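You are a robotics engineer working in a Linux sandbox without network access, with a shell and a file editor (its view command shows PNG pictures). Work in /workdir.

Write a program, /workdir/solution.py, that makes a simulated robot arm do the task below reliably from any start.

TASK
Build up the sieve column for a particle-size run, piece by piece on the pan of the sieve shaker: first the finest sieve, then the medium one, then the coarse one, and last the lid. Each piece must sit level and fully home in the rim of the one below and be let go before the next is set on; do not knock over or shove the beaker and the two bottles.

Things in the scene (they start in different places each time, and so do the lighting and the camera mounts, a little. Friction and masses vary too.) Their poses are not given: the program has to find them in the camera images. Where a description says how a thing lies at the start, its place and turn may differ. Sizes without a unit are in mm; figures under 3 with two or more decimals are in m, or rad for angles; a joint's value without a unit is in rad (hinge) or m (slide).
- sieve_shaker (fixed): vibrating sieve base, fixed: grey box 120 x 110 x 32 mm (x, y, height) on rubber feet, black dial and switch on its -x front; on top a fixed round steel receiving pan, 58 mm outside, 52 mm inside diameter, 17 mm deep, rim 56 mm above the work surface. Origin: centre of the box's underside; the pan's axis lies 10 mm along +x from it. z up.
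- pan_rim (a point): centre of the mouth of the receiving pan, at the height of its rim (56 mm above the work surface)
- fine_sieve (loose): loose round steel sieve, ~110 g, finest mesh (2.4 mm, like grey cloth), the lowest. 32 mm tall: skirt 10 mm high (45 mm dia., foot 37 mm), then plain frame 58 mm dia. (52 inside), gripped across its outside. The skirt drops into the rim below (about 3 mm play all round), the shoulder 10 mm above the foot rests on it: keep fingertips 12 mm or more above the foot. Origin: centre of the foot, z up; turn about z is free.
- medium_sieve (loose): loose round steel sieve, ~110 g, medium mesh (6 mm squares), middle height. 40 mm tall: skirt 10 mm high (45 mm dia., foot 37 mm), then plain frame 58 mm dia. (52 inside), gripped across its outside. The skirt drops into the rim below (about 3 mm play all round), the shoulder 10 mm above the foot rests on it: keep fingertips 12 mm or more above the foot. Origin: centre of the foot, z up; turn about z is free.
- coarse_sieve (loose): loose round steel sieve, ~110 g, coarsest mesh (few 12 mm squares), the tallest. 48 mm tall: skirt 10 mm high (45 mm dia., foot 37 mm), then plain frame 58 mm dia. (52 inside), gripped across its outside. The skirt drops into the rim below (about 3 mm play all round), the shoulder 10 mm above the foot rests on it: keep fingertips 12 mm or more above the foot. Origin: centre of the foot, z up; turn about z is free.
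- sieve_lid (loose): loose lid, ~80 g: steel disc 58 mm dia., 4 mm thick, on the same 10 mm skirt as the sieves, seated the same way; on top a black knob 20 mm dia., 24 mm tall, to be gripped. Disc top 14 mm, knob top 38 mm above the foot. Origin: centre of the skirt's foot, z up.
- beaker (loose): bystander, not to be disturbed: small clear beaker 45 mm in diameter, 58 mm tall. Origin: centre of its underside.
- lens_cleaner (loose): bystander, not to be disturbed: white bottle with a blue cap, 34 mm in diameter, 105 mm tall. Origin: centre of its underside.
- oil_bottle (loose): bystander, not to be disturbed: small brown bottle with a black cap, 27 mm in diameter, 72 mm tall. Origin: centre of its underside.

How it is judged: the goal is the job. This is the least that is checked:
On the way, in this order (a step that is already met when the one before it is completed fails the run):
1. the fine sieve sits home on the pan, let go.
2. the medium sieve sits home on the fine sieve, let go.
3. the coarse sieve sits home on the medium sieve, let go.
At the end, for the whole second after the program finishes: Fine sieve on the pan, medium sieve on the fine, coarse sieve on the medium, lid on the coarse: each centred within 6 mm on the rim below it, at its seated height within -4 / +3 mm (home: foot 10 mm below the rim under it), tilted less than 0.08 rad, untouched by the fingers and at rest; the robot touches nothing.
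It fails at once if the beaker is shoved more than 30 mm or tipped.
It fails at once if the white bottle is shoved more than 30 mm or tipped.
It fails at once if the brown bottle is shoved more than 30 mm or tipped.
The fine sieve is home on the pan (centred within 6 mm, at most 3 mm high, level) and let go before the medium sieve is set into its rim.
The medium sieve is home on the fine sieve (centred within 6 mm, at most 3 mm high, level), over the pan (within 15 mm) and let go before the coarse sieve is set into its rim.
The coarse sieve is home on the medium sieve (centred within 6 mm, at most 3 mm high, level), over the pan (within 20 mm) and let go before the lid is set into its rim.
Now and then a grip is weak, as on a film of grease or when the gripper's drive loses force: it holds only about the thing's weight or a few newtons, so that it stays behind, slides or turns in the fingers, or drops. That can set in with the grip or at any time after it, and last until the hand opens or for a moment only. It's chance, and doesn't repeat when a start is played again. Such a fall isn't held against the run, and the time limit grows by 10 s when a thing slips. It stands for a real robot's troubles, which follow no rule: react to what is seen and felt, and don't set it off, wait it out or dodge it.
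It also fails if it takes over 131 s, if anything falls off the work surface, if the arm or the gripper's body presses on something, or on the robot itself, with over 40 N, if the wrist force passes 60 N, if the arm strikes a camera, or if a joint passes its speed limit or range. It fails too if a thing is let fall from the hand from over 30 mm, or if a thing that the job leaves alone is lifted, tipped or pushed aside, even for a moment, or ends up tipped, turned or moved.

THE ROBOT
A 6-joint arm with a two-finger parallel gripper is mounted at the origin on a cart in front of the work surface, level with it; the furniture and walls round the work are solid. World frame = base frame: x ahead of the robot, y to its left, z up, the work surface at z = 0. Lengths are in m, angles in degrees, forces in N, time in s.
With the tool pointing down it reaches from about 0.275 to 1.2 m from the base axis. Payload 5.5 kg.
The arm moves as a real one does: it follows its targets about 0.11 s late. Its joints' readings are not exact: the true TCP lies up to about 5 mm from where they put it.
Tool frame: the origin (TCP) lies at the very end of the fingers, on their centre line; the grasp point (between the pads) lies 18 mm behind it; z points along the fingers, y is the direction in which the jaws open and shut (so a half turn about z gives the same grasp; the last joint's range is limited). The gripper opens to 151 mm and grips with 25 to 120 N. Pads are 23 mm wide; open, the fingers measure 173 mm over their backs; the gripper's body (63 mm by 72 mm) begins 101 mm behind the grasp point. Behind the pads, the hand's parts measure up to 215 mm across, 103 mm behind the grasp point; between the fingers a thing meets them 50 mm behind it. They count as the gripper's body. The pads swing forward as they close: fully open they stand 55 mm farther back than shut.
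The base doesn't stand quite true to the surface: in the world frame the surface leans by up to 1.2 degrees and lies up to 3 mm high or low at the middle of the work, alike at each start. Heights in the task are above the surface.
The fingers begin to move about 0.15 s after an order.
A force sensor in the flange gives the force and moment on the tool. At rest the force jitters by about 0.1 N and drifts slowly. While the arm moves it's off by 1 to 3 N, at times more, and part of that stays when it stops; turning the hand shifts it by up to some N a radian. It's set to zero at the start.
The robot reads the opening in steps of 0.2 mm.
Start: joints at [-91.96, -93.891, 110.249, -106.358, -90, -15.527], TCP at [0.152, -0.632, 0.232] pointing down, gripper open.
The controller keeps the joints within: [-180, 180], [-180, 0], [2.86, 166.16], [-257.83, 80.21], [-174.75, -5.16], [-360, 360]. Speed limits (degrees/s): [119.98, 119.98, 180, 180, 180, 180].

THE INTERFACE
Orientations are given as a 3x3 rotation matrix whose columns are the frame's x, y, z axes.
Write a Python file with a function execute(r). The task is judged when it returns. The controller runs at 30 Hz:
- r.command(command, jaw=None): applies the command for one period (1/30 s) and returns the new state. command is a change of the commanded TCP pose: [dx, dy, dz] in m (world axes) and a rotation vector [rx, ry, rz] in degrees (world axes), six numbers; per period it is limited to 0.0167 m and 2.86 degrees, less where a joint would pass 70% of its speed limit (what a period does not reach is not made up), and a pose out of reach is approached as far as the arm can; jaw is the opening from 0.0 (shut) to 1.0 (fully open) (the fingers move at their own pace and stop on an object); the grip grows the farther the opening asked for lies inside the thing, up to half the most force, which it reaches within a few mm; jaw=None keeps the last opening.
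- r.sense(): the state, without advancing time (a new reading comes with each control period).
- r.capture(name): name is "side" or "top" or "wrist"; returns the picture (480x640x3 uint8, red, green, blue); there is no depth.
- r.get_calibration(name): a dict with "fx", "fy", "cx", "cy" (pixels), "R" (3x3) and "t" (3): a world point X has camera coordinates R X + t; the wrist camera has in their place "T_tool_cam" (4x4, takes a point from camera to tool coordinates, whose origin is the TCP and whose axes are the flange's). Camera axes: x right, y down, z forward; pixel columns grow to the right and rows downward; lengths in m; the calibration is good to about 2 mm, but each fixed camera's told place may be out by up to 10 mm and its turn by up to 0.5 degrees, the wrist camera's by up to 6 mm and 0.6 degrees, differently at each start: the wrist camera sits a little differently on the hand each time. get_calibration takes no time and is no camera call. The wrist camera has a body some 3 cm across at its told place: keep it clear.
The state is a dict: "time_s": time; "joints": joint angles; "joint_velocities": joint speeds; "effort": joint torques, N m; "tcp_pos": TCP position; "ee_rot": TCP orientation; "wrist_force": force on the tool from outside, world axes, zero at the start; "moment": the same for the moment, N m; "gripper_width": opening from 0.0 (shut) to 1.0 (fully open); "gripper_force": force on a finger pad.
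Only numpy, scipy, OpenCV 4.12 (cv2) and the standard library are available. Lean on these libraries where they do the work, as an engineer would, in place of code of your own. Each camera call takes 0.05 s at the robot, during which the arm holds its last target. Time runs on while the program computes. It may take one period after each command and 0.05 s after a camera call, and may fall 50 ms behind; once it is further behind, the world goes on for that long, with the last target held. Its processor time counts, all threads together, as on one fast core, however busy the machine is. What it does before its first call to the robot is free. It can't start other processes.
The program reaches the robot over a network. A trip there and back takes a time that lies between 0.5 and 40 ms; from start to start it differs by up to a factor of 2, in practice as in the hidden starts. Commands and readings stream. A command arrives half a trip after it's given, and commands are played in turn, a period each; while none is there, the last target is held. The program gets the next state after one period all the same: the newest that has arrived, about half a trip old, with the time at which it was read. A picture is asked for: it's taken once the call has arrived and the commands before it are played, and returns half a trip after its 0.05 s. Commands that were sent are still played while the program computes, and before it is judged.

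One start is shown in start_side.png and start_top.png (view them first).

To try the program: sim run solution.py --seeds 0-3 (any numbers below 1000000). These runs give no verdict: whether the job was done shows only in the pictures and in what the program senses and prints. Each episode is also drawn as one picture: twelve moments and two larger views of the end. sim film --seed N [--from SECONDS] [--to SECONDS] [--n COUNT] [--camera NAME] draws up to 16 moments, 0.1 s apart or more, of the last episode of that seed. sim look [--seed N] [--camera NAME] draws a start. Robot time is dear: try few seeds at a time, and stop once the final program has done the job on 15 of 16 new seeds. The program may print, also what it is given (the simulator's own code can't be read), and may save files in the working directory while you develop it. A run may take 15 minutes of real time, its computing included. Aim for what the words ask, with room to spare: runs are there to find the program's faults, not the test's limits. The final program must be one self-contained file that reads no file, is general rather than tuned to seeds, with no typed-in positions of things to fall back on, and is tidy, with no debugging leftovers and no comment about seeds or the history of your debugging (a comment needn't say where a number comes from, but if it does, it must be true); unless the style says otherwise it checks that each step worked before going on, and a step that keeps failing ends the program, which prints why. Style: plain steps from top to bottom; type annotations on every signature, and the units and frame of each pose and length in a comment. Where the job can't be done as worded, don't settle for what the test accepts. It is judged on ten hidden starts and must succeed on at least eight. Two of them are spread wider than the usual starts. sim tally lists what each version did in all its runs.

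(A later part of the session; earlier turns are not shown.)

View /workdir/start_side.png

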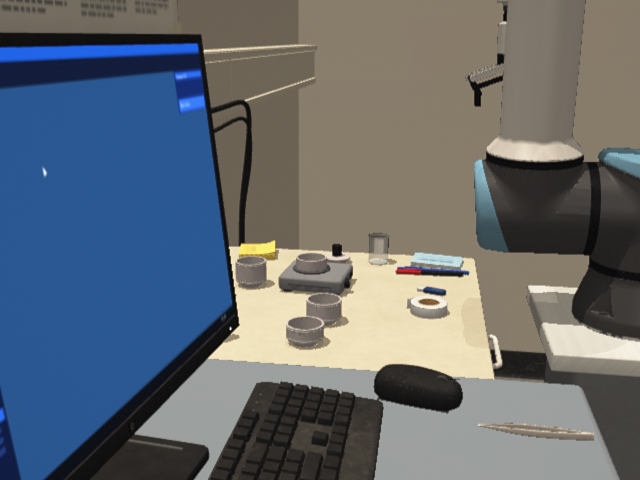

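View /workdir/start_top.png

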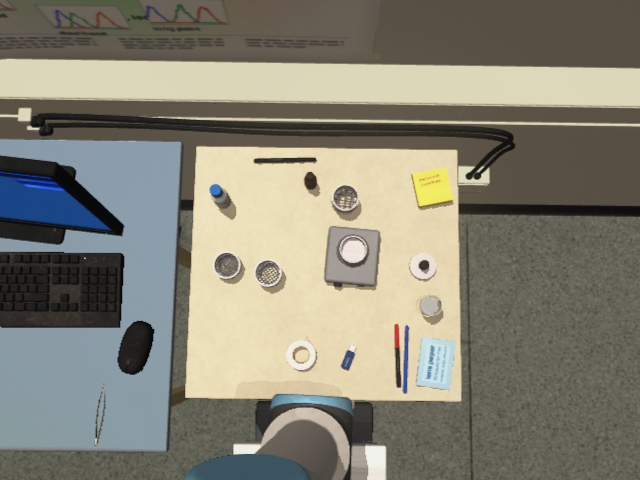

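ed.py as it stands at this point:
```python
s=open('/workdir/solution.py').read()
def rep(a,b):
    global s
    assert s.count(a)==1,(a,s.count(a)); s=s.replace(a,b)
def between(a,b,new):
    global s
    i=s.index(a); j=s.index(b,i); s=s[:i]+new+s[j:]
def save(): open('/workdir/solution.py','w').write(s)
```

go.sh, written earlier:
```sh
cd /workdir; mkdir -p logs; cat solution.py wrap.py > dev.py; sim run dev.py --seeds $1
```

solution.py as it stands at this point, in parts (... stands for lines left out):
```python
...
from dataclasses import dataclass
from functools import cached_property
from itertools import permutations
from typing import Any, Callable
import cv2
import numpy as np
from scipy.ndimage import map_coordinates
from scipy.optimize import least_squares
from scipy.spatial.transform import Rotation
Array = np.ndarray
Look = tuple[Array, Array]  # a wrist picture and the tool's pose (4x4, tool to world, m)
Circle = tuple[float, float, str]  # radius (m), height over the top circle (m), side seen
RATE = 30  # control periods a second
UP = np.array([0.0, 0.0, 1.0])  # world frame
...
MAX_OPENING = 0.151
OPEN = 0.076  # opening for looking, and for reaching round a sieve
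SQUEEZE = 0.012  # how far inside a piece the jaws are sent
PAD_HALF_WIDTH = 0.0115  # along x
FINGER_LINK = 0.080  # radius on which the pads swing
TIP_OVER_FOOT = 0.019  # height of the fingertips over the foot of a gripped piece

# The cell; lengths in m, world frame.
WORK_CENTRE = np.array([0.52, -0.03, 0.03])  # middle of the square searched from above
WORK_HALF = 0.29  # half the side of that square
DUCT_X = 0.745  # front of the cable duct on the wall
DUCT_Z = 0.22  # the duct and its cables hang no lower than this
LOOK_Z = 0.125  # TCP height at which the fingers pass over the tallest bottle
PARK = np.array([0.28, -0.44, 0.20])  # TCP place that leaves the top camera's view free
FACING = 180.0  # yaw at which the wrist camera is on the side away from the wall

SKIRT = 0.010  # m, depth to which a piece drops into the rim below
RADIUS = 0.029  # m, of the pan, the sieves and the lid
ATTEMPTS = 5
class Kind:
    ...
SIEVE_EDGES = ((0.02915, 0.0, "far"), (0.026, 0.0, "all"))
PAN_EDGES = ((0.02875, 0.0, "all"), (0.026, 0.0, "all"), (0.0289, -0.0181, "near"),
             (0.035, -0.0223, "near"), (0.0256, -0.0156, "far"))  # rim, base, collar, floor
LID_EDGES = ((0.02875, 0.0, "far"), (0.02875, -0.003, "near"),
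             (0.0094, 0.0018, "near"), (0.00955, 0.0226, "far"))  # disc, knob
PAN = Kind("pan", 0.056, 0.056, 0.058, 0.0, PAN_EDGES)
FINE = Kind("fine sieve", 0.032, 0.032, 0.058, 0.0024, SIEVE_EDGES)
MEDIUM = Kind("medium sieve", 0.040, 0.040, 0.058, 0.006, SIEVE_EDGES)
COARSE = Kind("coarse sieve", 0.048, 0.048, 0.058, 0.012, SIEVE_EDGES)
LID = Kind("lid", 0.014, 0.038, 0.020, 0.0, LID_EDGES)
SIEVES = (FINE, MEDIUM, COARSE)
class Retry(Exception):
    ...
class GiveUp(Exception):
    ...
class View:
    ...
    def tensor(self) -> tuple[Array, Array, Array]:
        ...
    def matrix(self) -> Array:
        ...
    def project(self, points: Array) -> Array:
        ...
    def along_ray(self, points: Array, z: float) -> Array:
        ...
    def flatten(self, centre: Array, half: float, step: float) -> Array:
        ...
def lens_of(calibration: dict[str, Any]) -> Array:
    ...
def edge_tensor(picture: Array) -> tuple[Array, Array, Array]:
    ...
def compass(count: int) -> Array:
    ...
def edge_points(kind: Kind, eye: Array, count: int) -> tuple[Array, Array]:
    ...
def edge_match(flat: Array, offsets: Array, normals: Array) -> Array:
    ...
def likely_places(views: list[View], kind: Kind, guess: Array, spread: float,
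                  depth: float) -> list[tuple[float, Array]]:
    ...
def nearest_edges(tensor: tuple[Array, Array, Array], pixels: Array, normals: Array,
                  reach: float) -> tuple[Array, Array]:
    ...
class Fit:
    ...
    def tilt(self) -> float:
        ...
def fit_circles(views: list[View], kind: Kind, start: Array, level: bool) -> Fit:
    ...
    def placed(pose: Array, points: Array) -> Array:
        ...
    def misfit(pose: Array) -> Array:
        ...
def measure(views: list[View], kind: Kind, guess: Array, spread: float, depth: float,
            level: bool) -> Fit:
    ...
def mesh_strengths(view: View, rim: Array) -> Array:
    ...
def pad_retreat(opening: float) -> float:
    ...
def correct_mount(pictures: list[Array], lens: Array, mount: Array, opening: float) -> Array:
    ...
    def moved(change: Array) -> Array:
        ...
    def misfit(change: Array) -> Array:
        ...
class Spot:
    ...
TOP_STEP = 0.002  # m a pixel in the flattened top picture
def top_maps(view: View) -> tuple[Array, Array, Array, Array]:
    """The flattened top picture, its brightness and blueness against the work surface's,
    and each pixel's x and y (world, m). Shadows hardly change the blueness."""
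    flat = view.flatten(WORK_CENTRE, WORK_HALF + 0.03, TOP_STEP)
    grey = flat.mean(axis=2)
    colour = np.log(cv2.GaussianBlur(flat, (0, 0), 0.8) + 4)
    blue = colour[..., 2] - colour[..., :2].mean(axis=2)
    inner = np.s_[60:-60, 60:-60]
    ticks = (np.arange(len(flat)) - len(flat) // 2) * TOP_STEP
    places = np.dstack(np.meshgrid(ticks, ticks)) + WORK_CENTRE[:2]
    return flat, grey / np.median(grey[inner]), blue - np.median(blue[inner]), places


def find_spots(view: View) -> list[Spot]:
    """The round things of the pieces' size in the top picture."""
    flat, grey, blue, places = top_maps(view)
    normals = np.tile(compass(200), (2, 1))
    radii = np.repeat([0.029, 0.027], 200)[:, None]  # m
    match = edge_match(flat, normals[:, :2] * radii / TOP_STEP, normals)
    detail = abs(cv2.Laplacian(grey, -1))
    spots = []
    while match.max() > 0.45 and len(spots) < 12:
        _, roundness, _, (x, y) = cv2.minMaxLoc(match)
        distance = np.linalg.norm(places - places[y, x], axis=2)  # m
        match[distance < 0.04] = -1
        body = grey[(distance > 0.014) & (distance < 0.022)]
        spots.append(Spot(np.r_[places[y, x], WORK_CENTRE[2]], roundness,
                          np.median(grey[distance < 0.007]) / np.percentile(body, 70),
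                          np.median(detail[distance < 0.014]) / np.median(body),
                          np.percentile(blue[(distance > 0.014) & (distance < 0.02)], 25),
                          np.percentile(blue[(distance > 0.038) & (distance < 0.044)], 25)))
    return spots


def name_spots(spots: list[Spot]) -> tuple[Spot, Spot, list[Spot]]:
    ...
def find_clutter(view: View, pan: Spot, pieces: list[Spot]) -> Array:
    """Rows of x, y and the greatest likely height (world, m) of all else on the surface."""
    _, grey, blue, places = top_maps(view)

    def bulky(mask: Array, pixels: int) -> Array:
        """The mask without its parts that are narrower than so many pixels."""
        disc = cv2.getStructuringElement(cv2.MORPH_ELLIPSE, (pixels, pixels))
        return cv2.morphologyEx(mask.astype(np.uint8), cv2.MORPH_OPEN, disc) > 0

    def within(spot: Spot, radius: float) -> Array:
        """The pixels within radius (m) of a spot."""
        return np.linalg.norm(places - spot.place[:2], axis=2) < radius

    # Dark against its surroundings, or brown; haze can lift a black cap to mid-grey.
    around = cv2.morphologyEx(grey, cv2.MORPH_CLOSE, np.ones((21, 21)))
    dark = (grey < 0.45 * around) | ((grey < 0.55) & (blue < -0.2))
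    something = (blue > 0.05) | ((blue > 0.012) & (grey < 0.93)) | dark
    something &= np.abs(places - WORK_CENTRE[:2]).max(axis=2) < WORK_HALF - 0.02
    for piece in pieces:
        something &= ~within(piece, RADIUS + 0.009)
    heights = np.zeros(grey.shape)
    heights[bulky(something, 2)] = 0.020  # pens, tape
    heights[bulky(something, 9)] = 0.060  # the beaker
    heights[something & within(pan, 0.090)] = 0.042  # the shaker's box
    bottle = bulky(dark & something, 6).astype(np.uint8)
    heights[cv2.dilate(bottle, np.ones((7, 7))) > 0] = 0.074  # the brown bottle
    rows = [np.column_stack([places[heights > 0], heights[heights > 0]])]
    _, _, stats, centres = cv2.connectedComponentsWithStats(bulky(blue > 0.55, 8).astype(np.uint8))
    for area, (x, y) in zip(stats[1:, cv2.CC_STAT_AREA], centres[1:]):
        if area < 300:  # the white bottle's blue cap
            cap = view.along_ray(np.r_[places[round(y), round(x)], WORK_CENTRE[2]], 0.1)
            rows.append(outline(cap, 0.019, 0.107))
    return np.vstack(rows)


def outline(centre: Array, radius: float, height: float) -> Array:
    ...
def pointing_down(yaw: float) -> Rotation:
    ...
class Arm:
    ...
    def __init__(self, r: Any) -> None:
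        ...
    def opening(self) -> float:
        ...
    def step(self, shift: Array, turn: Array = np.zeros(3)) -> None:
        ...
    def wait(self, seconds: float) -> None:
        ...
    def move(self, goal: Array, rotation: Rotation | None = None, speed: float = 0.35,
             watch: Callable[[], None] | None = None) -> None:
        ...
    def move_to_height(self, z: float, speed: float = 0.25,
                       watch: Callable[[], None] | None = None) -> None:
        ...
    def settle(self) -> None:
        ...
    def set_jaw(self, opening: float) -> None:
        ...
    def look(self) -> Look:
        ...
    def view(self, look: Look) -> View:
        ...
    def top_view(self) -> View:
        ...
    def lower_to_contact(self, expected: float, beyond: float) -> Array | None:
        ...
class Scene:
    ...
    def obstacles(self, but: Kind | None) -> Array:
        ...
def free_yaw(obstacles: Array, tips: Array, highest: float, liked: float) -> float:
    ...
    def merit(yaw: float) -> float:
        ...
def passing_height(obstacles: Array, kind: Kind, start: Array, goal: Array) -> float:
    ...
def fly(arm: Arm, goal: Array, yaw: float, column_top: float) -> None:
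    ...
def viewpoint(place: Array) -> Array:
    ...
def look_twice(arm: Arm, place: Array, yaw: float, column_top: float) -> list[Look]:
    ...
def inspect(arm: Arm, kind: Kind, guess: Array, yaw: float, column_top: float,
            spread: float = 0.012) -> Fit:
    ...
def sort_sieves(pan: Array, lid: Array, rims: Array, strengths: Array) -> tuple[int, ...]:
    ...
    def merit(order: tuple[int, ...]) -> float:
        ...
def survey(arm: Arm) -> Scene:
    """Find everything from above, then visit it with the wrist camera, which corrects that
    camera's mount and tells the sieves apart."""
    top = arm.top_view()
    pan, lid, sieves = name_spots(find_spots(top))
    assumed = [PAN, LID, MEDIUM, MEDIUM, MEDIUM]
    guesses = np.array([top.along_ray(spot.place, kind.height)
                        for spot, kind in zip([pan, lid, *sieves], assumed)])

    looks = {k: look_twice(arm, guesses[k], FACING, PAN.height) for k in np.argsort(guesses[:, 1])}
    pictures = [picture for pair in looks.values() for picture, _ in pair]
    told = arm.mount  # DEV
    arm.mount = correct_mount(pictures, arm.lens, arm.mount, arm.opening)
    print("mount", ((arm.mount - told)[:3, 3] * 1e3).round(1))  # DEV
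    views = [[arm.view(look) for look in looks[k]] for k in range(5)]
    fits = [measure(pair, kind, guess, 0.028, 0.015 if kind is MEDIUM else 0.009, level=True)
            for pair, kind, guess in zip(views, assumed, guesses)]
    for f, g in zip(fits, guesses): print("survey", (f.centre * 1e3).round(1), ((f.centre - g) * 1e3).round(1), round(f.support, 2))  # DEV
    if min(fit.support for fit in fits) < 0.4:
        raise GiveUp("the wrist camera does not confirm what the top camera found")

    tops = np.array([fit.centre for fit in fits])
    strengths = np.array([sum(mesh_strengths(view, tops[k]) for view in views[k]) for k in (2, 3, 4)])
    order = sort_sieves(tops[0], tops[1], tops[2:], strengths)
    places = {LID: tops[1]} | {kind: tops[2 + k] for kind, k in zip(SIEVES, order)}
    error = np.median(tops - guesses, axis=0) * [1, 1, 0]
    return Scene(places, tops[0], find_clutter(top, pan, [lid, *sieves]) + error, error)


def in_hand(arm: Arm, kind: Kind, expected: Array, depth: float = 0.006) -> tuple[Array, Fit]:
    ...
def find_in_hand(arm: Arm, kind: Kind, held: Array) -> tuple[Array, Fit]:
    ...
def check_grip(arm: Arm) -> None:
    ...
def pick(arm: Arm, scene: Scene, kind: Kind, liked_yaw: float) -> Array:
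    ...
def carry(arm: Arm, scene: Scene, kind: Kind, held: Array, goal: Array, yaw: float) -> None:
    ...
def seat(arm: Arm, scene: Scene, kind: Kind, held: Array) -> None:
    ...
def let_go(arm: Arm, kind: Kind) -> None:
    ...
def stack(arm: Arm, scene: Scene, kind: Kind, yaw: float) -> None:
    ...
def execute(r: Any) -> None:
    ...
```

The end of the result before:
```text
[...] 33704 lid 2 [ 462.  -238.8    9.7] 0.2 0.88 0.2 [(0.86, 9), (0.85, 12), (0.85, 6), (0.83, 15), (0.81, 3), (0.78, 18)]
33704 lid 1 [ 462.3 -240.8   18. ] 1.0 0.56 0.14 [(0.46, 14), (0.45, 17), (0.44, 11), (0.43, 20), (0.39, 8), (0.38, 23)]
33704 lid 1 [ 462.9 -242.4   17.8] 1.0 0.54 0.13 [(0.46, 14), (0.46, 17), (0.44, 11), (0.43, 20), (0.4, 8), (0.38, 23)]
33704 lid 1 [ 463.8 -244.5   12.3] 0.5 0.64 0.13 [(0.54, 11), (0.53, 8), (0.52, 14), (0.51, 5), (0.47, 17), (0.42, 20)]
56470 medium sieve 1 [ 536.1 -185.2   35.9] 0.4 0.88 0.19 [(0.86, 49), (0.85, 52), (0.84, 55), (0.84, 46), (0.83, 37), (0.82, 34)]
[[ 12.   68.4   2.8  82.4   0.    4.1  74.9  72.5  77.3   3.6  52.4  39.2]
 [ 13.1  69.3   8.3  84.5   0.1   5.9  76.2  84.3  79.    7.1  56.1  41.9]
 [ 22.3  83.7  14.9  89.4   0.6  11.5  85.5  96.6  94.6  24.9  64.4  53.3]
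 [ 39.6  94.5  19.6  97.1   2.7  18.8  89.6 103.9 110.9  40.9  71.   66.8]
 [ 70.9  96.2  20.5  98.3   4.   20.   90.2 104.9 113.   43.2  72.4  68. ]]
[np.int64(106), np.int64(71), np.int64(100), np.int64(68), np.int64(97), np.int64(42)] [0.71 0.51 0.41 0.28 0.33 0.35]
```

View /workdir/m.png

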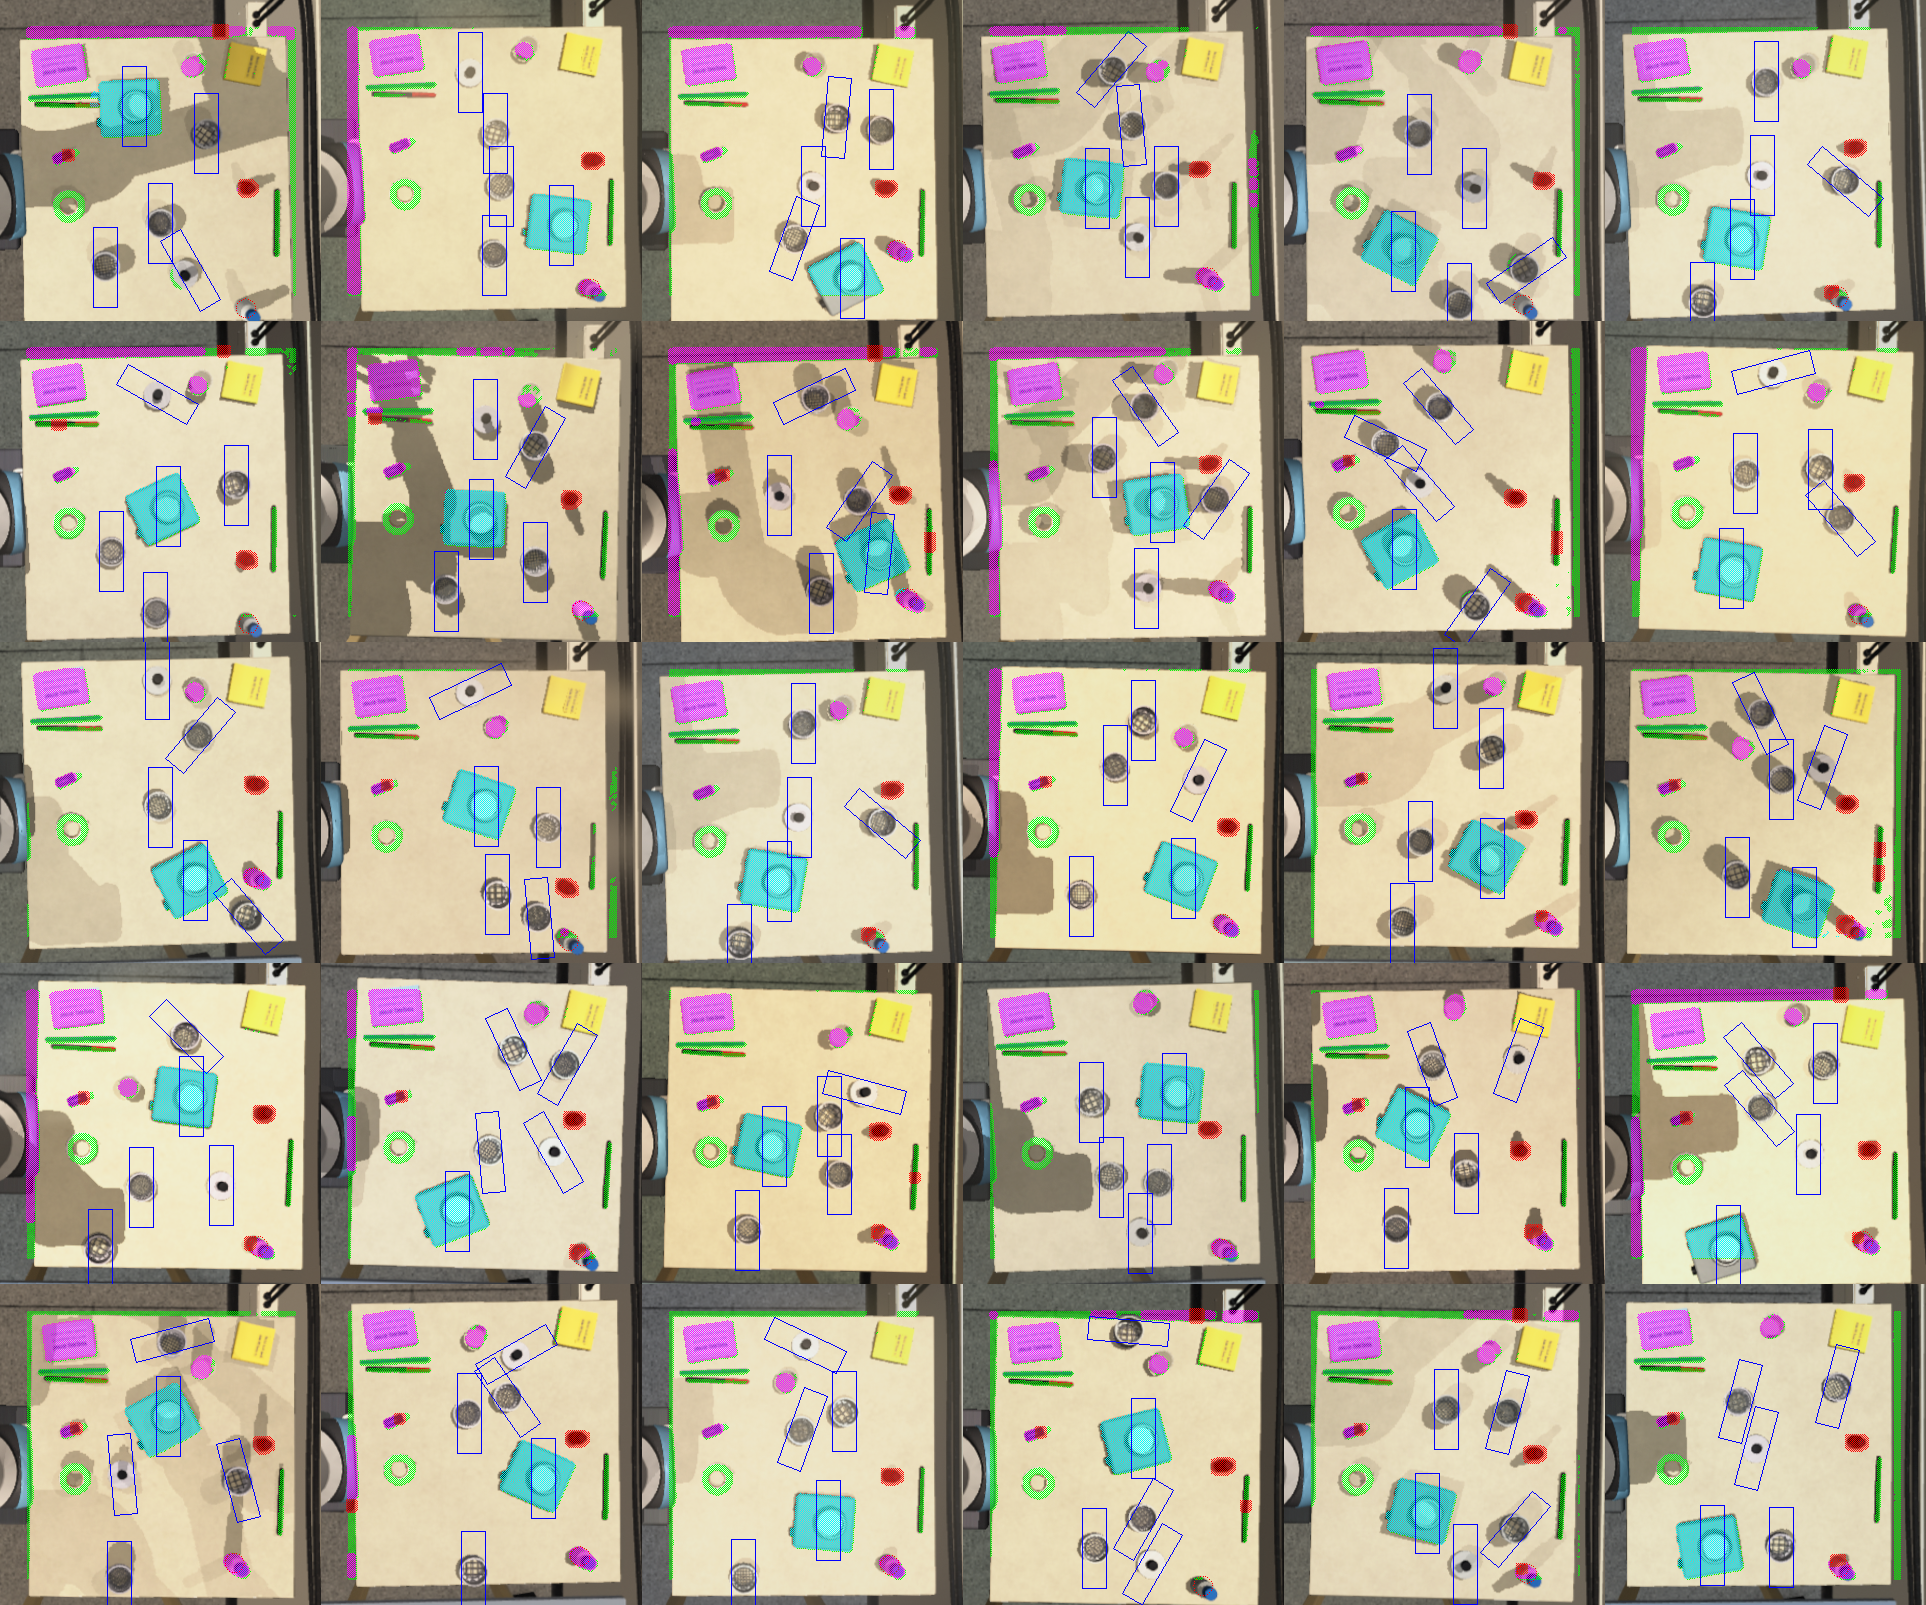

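```bash
cd /workdir; python3 - <<'E'
from ed import *
rep("np.median(grey[distance < 0.007]) / np.percentile(body, 70)","solid[distance < 0.013].min() / np.percentile(body, 70)")
rep("    detail = abs(cv2.Laplacian(grey, -1))\n","    detail = abs(cv2.Laplacian(grey, -1))\n    solid = cv2.dilate(grey, np.ones((4, 4)))  # only broad dark patches stay dark\n")
rep("    something &= np.abs(places - WORK_CENTRE[:2]).max(axis=2) < WORK_HALF - 0.02\n",'''    for strip in (np.ones((1, 141)), np.ones((141, 1))):  # floor and furniture round the table
        beyond = cv2.morphologyEx(something.astype(np.uint8), cv2.MORPH_OPEN, strip)
        something &= cv2.dilate(beyond, np.ones((5, 5))) == 0
''')
rep("WORK_HALF = 0.29","WORK_HALF = 0.32"); rep("WORK_HALF + 0.03","WORK_HALF")
rep("guess, 0.028,","guess, 0.033,")
save()
E
python3 t4.py; bash go.sh 0-5 | grep -v "yaw\|drawn"
```

View /workdir/m.png

```text
[[ 12.3  68.4   2.8  82.4   0.    4.1  74.9  57.8  77.3   3.6  52.4  39.2]
 [ 13.4  69.3   8.3  84.5   0.1   5.9  76.2  70.1  79.    7.1  56.1  41.9]
 [ 22.6  83.8  14.9  89.4   0.6  11.5  85.5  86.9  94.6  24.9  64.4  53.3]
 [ 39.9  95.   19.6  97.1   2.7  18.8  89.6  98.4 110.9  40.9  71.   66.8]
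 [ 54.   96.2  20.5  98.3   4.   20.   90.2  99.8 113.   43.2  72.4  68. ]]
[np.int64(25), np.int64(71), np.int64(100), np.int64(68), np.int64(97), np.int64(42)] [0.54 0.51 0.41 0.28 0.33 0.36]
seed 0: ran (72.58 s, 3.8 s of it while the program computed)
  peaks (forces smoothed over 0.04 s; joint_speed as a share of its limit): {'wrist_N': 18.38, 'joint_speed': 0.51}
  printed:
    log 33704
    mount [ 2.4 -0.2  2.7]
    survey [ 567.4 -136.4   52.6] [ 0.5 -8.4 -3.4] 0.72
    survey [ 461.7 -238.9    9.6] [-4.9 -4.5 -4.4] 0.83
    survey [429.8 156.7  31.4] [-2.  -7.8 -8.6] 0.76
    survey [587.2 139.3  46.6] [-3.5 -3.4  6.6] 0.71
    survey [542.5  56.6  37.9] [-2.5 -2.7 -2.1] 0.76
      order (0, 2, 1) 7.2 1.1
      order (2, 0, 1) -7.0 9.1
    14.7 inspect pan [ 567.4 -136.5   52.5] 0.2 0.7
    17.5 inspect fine sieve [429.8 156.9  31.6] 1.5 0.81
    20.4 hand [  0.9  -0.  -18.5] [ -0.    0.  -18.6] 0.3 0.72 54.7 63.3
    23.4 hand [  1.   -0.1 -18.5] [  0.9  -0.  -12. ] 0.2 0.74 54.7 63.3
    26.5 contact [-0.7  0.3  4.1] -0.2
    29.0 inspect fine sieve [ 567.5 -137.4   74.7] 1.1 0.74
    seat error [ 0.1 -0.8  0.2]
    fine sieve: home
    31.2 inspect medium sieve [542.6  56.9  38.1] 0.6 0.78
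    34.1 hand [  0.3  -0.1 -26.2] [ -0.    0.  -26.6] 0.5 0.72 55.8 63.3
    36.6 hand [  0.2  -0.1 -26.3] [  0.3  -0.1 -15.7] 0.6 0.76 55.8 63.3
    39.9 contact [-0.6  0.5  4.1] -0.4
    42.4 inspect medium sieve [ 567.6 -138.2  104.9] 1.3 0.68
    seat error [ 0.1 -0.8  0.2]
    medium sieve: home
    44.9 inspect coarse sieve [587.2 139.3  46.6] 0.9 0.77
    47.8 hand [  0.7   0.  -35.1] [  0.    0.  -34.6] 0.9 0.76 55.5 63.2
    51.0 hand [  0.6   0.  -34.8] [  0.7   0.  -20.6] 0.5 0.78 55.5 63.1
    54.4 contact [-0.5  0.5  3.6] -0.1
    57.0 inspect coarse sieve [ 567.8 -139.2  142.7] 1.1 0.7
    seat error [ 0.3 -1.  -0.2]
    coarse sieve: home
    59.4 inspect lid [ 461.5 -239.    10.2] 0.3 0.85
    62.3 hand [1.  0.3 2.6] [-0.  -0.   4.3] 3.1 0.47 15.5 60.7
    65.0 hand [-0.8 -0.3  6.9] [ 1.   0.3 12.1] 0.7 0.49 15.5 60.7
    68.7 contact [-0.3  0.2  3. ] -2.1
    71.1 inspect lid [ 567.2 -139.5  146.2] 0.4 0.8
    seat error [-0.7 -0.3 -0.5]
    lid: home
seed 1: ran (74.15 s, 3.7 s of it while the program computed)
  peaks (forces smoothed over 0.04 s; joint_speed as a share of its limit): {'wrist_N': 18.77, 'joint_speed': 0.53}
  printed:
    log 56470
    mount [1.7 5.2 1.5]
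    survey [442.  127.5  55.7] [  8.5 -15.   -0.3] 0.75
    survey [553.4 -23.7  12.4] [  7.8 -16.1  -1.6] 0.89
    survey [681.9  76.   45.5] [ 11.9 -17.    5.5] 0.78
    survey [530.9 212.8  31.7] [ 13.7 -11.3  -8.3] 0.86
    survey [ 535.9 -185.1   36.2] [  8.8 -20.1  -3.8] 0.77
      order (1, 0, 2) -4.9 6.7
      order (1, 2, 0) 0.0 1.2
      order (2, 1, 0) -8.4 4.7
    14.8 inspect pan [441.8 127.5  56.2] 0.4 0.78
    18.3 inspect fine sieve [530.2 213.8  32.1] 0.3 0.9
    21.1 hand [  0.   -0.  -18.4] [  0.    0.  -18.6] 0.6 0.82 55.8 63.4
    24.3 hand [  0.   -0.  -18.3] [  0.   -0.  -11.9] 0.5 0.78 55.8 63.4
    27.6 contact [-0.9 -0.1  4.3] 0.3
    30.1 inspect fine sieve [442.4 127.   78.7] 0.9 0.79
    seat error [ 0.6 -0.5  0.5]
    fine sieve: home
    32.5 inspect medium sieve [ 535.4 -185.4   36.6] 0.5 0.88
    35.4 hand [  0.7  -0.  -25.9] [  0.    0.  -26.6] 0.1 0.72 56.2 63.4
    38.6 hand [  0.7   0.  -26.1] [  0.7  -0.  -15.4] 0.6 0.78 56.2 63.4
    41.7 contact [-0.7  0.   3.1] 0.4
    44.2 inspect medium sieve [442.9 126.4 108.4] 0.7 0.76
    seat error [ 0.5 -0.6 -0.3]
    medium sieve: home
    46.7 inspect coarse sieve [681.8  76.3  45.7] 0.5 0.81
    49.6 hand [ -0.1  -0.1 -34. ] [ -0.    0.  -34.6] 0.5 0.72 56.4 63.4
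    52.7 hand [  0.1  -0.  -34.5] [ -0.1  -0.1 -19.5] 0.1 0.74 56.4 63.4
    56.0 contact [-0.7  0.1  3.2] 0.1
    58.7 inspect coarse sieve [443.5 125.9 146.4] 0.8 0.76
    seat error [ 0.7 -0.5  0. ]
    coarse sieve: home
    61.1 inspect lid [553.2 -23.8  12.7] 0.6 0.92
    64.0 hand [0.7 0.2 4.5] [-0.  -0.   4.3] 0.7 0.55 15.3 60.8
    66.9 hand [-0.4 -0.2  6.9] [ 0.7  0.2 14. ] 0.4 0.53 15.3 60.8
    70.2 contact [-0.4  0.   3.5] -1.0
    72.7 inspect lid [443.4 125.9 150.2] 0.4 0.79
    seat error [-0.2 -0.  -0.2]
    lid: home
seed 2: ran (70.29 s, 3.49 s of it while the program computed)
  peaks (forces smoothed over 0.04 s; joint_speed as a share of its limit): {'wrist_N': 15.31, 'joint_speed': 0.54}
  printed:
    log 78208
    mount [ 3.8 -0.5 -0.3]
    survey [541.  151.4  55.7] [-6.1 -4.7 -0.3] 0.75
    survey [473.   53.6  12. ] [-5.9 -7.6 -2. ] 0.88
    survey [ 516.2 -208.2   27.5] [ -4.9  -5.3 -12.5] 0.74
    survey [557.9  -5.8  37.3] [-4.9 -5.4 -2.7] 0.83
    survey [656.3  12.4  44.6] [-5.7 -5.2  4.6] 0.8
      order (0, 1, 2) 6.0 1.5
      order (0, 2, 1) -0.9 10.0
      order (1, 0, 2) -6.4 9.6
    13.3 inspect pan [541.  151.3  55.6] 0.2 0.75
    16.0 inspect fine sieve [ 516.  -208.2   28.4] 2.0 0.73
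    18.9 hand [ -0.4  -0.2 -17.4] [  0.    0.  -18.6] 0.4 0.73 54.2 63.3
    22.1 hand [ -0.4  -0.2 -11.5] [ -0.4  -0.2 -10.9] 0.5 0.7 53.6 69.3
    25.1 contact [-0.5 -0.1  3.8] -0.7
    27.5 inspect fine sieve [540.8 151.1  77.7] 0.9 0.77
    seat error [-0.2 -0.2  0. ]
    fine sieve: home
    29.4 inspect medium sieve [557.8  -5.9  37.5] 0.6 0.78
    32.3 hand [  0.1  -0.1 -26. ] [  0.    0.  -26.6] 0.2 0.68 55.5 63.3
    34.5 hand [  0.2  -0.1 -26.4] [  0.1  -0.1 -15.5] 0.4 0.75 55.5 63.3
    37.6 contact [-0.7 -0.3  3.6] 0.1
    40.1 inspect medium sieve [540.9 150.7 107.5] 0.9 0.75
    seat error [ 0.1 -0.4 -0.1]
    medium sieve: home
    42.9 inspect coarse sieve [656.1  11.9  45.3] 1.1 0.96
    45.8 hand [  0.8  -0.2 -34.5] [  0.    0.  -34.6] 0.4 0.87 56.9 63.5
    48.7 hand [  1.   -0.2 -34.8] [  0.8  -0.2 -20. ] 1.0 0.8 56.9 63.5
    51.7 contact [-0.8 -0.2  3.8] 1.0
    54.3 inspect coarse sieve [541.2 150.2 145.4] 1.0 0.75
    seat error [ 0.3 -0.5 -0.1]
    coarse sieve: home
    57.3 inspect lid [472.8  54.   12. ] 0.1 0.91
    60.1 hand [0.7 0.2 2.2] [-0.  -0.   4.3] 1.3 0.56 15.7 60.6
    63.1 hand [-0.5 -0.1  4.9] [ 0.7  0.2 11.7] 1.4 0.62 15.7 60.6
    66.4 contact [-0.6 -0.   4.2] -0.7
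    68.8 inspect lid [541.  150.1 149.2] 0.3 0.83
    seat error [-0.2 -0.1 -0.2]
    lid: home
seed 3: ran (78.08 s, 3.83 s of it while the program computed)
  peaks (forces smoothed over 0.04 s; joint_speed as a share of its limit): {'wrist_N': 17.07, 'joint_speed': 0.54}
  printed:
    log 26825
    mount [-1.1  1.1  3.3]
    survey [596.8  89.   54.3] [10.2  7.5 -1.7] 0.7
    survey [415.6 190.5  14.3] [5.7 3.8 0.3] 0.91
    survey [ 605.  -108.    27.8] [  0.4   3.5 -12.2] 0.73
    survey [ 490.6 -165.6   36.4] [-0.8  5.5 -3.6] 0.63
    survey [492.7 -63.2  45. ] [-2.7  2.6  5. ] 0.63
      order (0, 1, 2) 8.1 1.2
      order (0, 2, 1) -0.4 10.8
      order (1, 0, 2) -8.9 10.1
    14.3 inspect pan [596.8  89.   54.1] 0.7 0.72
    16.3 inspect fine sieve [ 604.7 -108.    28.7] 1.1 0.74
    19.2 hand [  0.5  -0.  -17.7] [ -0.    0.  -18.6] 0.4 0.84 55.8 63.5
    21.3 hand [  0.6  -0.  -17.7] [  0.5  -0.  -11.2] 0.8 0.83 55.8 63.5
    24.1 contact [-0.7  0.   4. ] 0.7
    26.6 inspect fine sieve [597.2  88.2  76.6] 0.7 0.71
    seat error [ 0.4 -0.8  0.4]
    fine sieve: home
    28.9 inspect medium sieve [ 490.1 -165.9   36.7] 0.7 0.66
    31.7 hand [  1.   -0.  -18.9] [  0.    0.  -26.6] 0.2 0.85 56.4 4.2
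    33.8 medium sieve: the grip did not hold as it was lifted
    36.5 inspect medium sieve [ 489.3 -166.6   36.8] 0.6 0.69
    39.4 hand [  0.6   0.1 -26.3] [  0.    0.  -26.6] 0.5 0.72 54.7 63.7
    42.3 hand [  0.6  -0.  -25.9] [  0.6   0.1 -15.8] 0.3 0.78 54.7 63.7
    45.5 contact [-0.5  0.2  3.4] 0.0
    47.9 inspect medium sieve [597.5  87.3 106.4] 0.6 0.59
    seat error [ 0.3 -0.9 -0.1]
    medium sieve: home
    50.0 inspect coarse sieve [492.6 -63.1  46. ] 1.6 0.65
    52.9 hand [  0.5   0.  -34. ] [  0.    0.  -34.6] 0.1 0.8 56.7 63.3
    55.5 hand [  0.5   0.  -34.1] [  0.5   0.  -19.5] 0.7 0.78 56.7 63.3
    58.7 contact [-0.6 -0.1  3.1] 0.5
    61.3 inspect coarse sieve [598.1  86.3 144.1] 0.9 0.61
    seat error [ 0.6 -1.  -0.3]
    coarse sieve: home
    64.9 inspect lid [414.4 190.4  15. ] 0.6 0.89
    67.7 hand [ 1.  -0.1  4.2] [-0.  -0.   4.3] 0.7 0.58 15.5 60.7
    71.2 hand [ 0.5 -0.2  5.6] [ 1.  -0.1 13.7] 0.9 0.55 15.5 60.7
    74.2 contact [-0.3 -0.1  3.3] 0.1
    76.6 inspect lid [598.2  85.9 148.1] 0.6 0.76
    seat error [ 0.1 -0.4 -0. ]
    lid: home
seed 4: ran (71.93 s, 3.68 s of it while the program computed)
  peaks (forces smoothed over 0.04 s; joint_speed as a share of its limit): {'wrist_N': 17.54, 'joint_speed': 0.52}
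  printed:
    log 42468
    mount [-1.5  1.1 -4.4]
    survey [408.6 164.7  56.1] [8.4 0.7 0.1] 0.75
    survey [ 566.9 -187.6   11.2] [13.2 -7.9 -2.8] 0.92
    survey [437.1 -83.7  29.8] [  9.2  -8.  -10.2] 0.77
    survey [544.4 156.2  39.4] [11.3 -4.3 -0.6] 0.79
    survey [639.9 -19.6  45.2] [11.6 -5.5  5.2] 0.74
      order (0, 1, 2) 5.2 1.1
      order (0, 2, 1) -0.2 9.7
      order (1, 0, 2) -6.9 8.0
      order (1, 2, 0) -6.4 10.9
    14.1 inspect pan [408.6 164.7  56.5] 0.4 0.78
    16.5 inspect fine sieve [437.  -83.7  30.4] 1.7 0.79
    19.4 hand [  0.6  -0.1 -17.9] [ -0.    0.  -18.6] 0.4 0.79 54.4 63.3
    21.9 hand [  0.6  -0.1 -17.9] [  0.6  -0.1 -11.4] 0.5 0.73 54.4 63.3
    24.6 contact [-0.8  0.1  3.4] 0.9
    27.1 inspect fine sieve [409.1 164.3  78.6] 0.4 0.76
    seat error [ 0.6 -0.4  0.2]
    fine sieve: home
    29.4 inspect medium sieve [544.1 155.8  39.3] 1.1 0.83
    32.2 hand [  1.   -0.1 -26.7] [  0.    0.  -26.6] 0.3 0.73 55.3 63.3
    34.5 hand [  1.1  -0.  -27.1] [  1.   -0.1 -16.2] 0.5 0.75 55.3 63.3
    37.3 contact [-1.  -0.1  3.7] 1.1
    39.8 inspect medium sieve [409.8 163.8 108.6] 0.8 0.78
    seat error [ 0.6 -0.6  0. ]
    medium sieve: home
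    42.4 inspect coarse sieve [639.9 -19.6  45.1] 1.1 0.84
    45.2 hand [  0.7  -0.1 -34.3] [  0.    0.  -34.6] 0.1 0.76 56.2 63.4
    48.6 hand [  0.7  -0.1 -34.5] [  0.7  -0.1 -19.8] 0.2 0.78 56.2 63.4
    51.7 contact [-0.6 -0.1  3.6] 0.7
    54.3 inspect coarse sieve [410.4 163.1 146.6] 1.0 0.79
    seat error [ 0.6 -0.6 -0.1]
    coarse sieve: home
    57.6 inspect lid [ 566.8 -187.7   11.4] 0.7 0.94
    60.4 hand [0.4 0.2 4.4] [ 0.  -0.   4.3] 1.0 0.57 15.3 60.8
    64.5 hand [-1.4 -0.5  8.7] [ 0.4  0.2 13.9] 0.6 0.51 15.3 60.8
    68.0 contact [-0.5 -0.2  3.4] -1.8
    70.5 inspect lid [409.6 163.4 151. ] 0.5 0.75
    seat error [-0.8  0.3  0.4]
    lid: home
seed 5: ran (72.21 s, 3.59 s of it while the program computed)
  peaks (forces smoothed over 0.04 s; joint_speed as a share of its limit): {'wrist_N': 16.48, 'joint_speed': 0.52}
  printed:
    log 69274
    mount [-4.9 -0.7 -2.2]
    survey [ 514.  -150.6   52.3] [  6.4 -12.6  -3.7] 0.79
    survey [589.  209.2  12.9] [ 2.7 -1.7 -1.1] 0.79
    survey [587.6 -18.9  28.8] [  3.1  -2.7 -11.2] 0.85
    survey [525.4  46.3  37.4] [ 0.4 -3.  -2.6] 0.82
    survey [446.8 103.8  46.9] [ 3.2 -7.1  6.9] 0.77
      order (0, 1, 2) 6.0 1.2
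      order (0, 2, 1) 1.2 10.8
      order (1, 0, 2) -4.8 10.5
    14.6 inspect pan [ 514.  -150.7   52.5] 0.5 0.84
    16.6 inspect fine sieve [587.5 -18.8  29.6] 2.4 0.88
    19.6 hand [  0.4  -0.1 -17.7] [ -0.    0.  -18.6] 0.7 0.79 54.7 63.3
    21.5 hand [  0.4  -0.  -17.7] [  0.4  -0.1 -11.2] 0.8 0.82 54.7 63.4
    24.4 contact [-0.5  0.6  3. ] 0.3
    26.8 inspect fine sieve [ 513.9 -151.1   75.1] 1.5 0.81
    seat error [-0.1 -0.4  0.6]
    fine sieve: home
    29.0 inspect medium sieve [525.3  46.4  38.1] 1.6 0.77
    31.9 hand [  0.4  -0.1 -26.6] [ -0.    0.  -26.6] 0.7 0.79 55.3 63.2
    34.3 hand [  0.4  -0.1 -26.7] [  0.4  -0.1 -16.1] 0.9 0.8 55.3 63.2
    37.4 contact [-0.8  0.7  3.7] -0.0
    39.8 inspect medium sieve [ 514.  -151.6  105. ] 1.9 0.82
    seat error [ 0.1 -0.5 -0.2]
    medium sieve: home
    42.3 inspect coarse sieve [446.6 103.9  47.4] 0.8 0.81
    45.2 hand [  0.1  -0.1 -34.2] [ -0.    0.  -34.6] 0.2 0.74 55.3 63.1
    48.3 hand [  0.   -0.1 -34.1] [  0.1  -0.1 -19.7] 0.2 0.74 55.3 63.1
    51.8 contact [-0.4  0.3  3.7] -0.6
    54.4 inspect coarse sieve [ 513.8 -152.1  142.9] 2.0 0.78
    seat error [-0.1 -0.5 -0. ]
    coarse sieve: home
    57.8 inspect lid [589.  210.2  12. ] 0.7 0.87
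    60.6 hand [1.1 0.2 1.4] [-0.  -0.   4.3] 0.8 0.62 15.7 60.6
    64.7 hand [-0.4 -0.4  5. ] [ 1.1  0.2 10.9] 0.2 0.57 15.7 60.6
    68.4 contact [-0.   0.3  3.4] -2.0
    70.7 inspect lid [ 513.2 -152.   146.3] 0.6 0.82
    seat error [-0.6  0.  -0.6]
    lid: home
6 run
```

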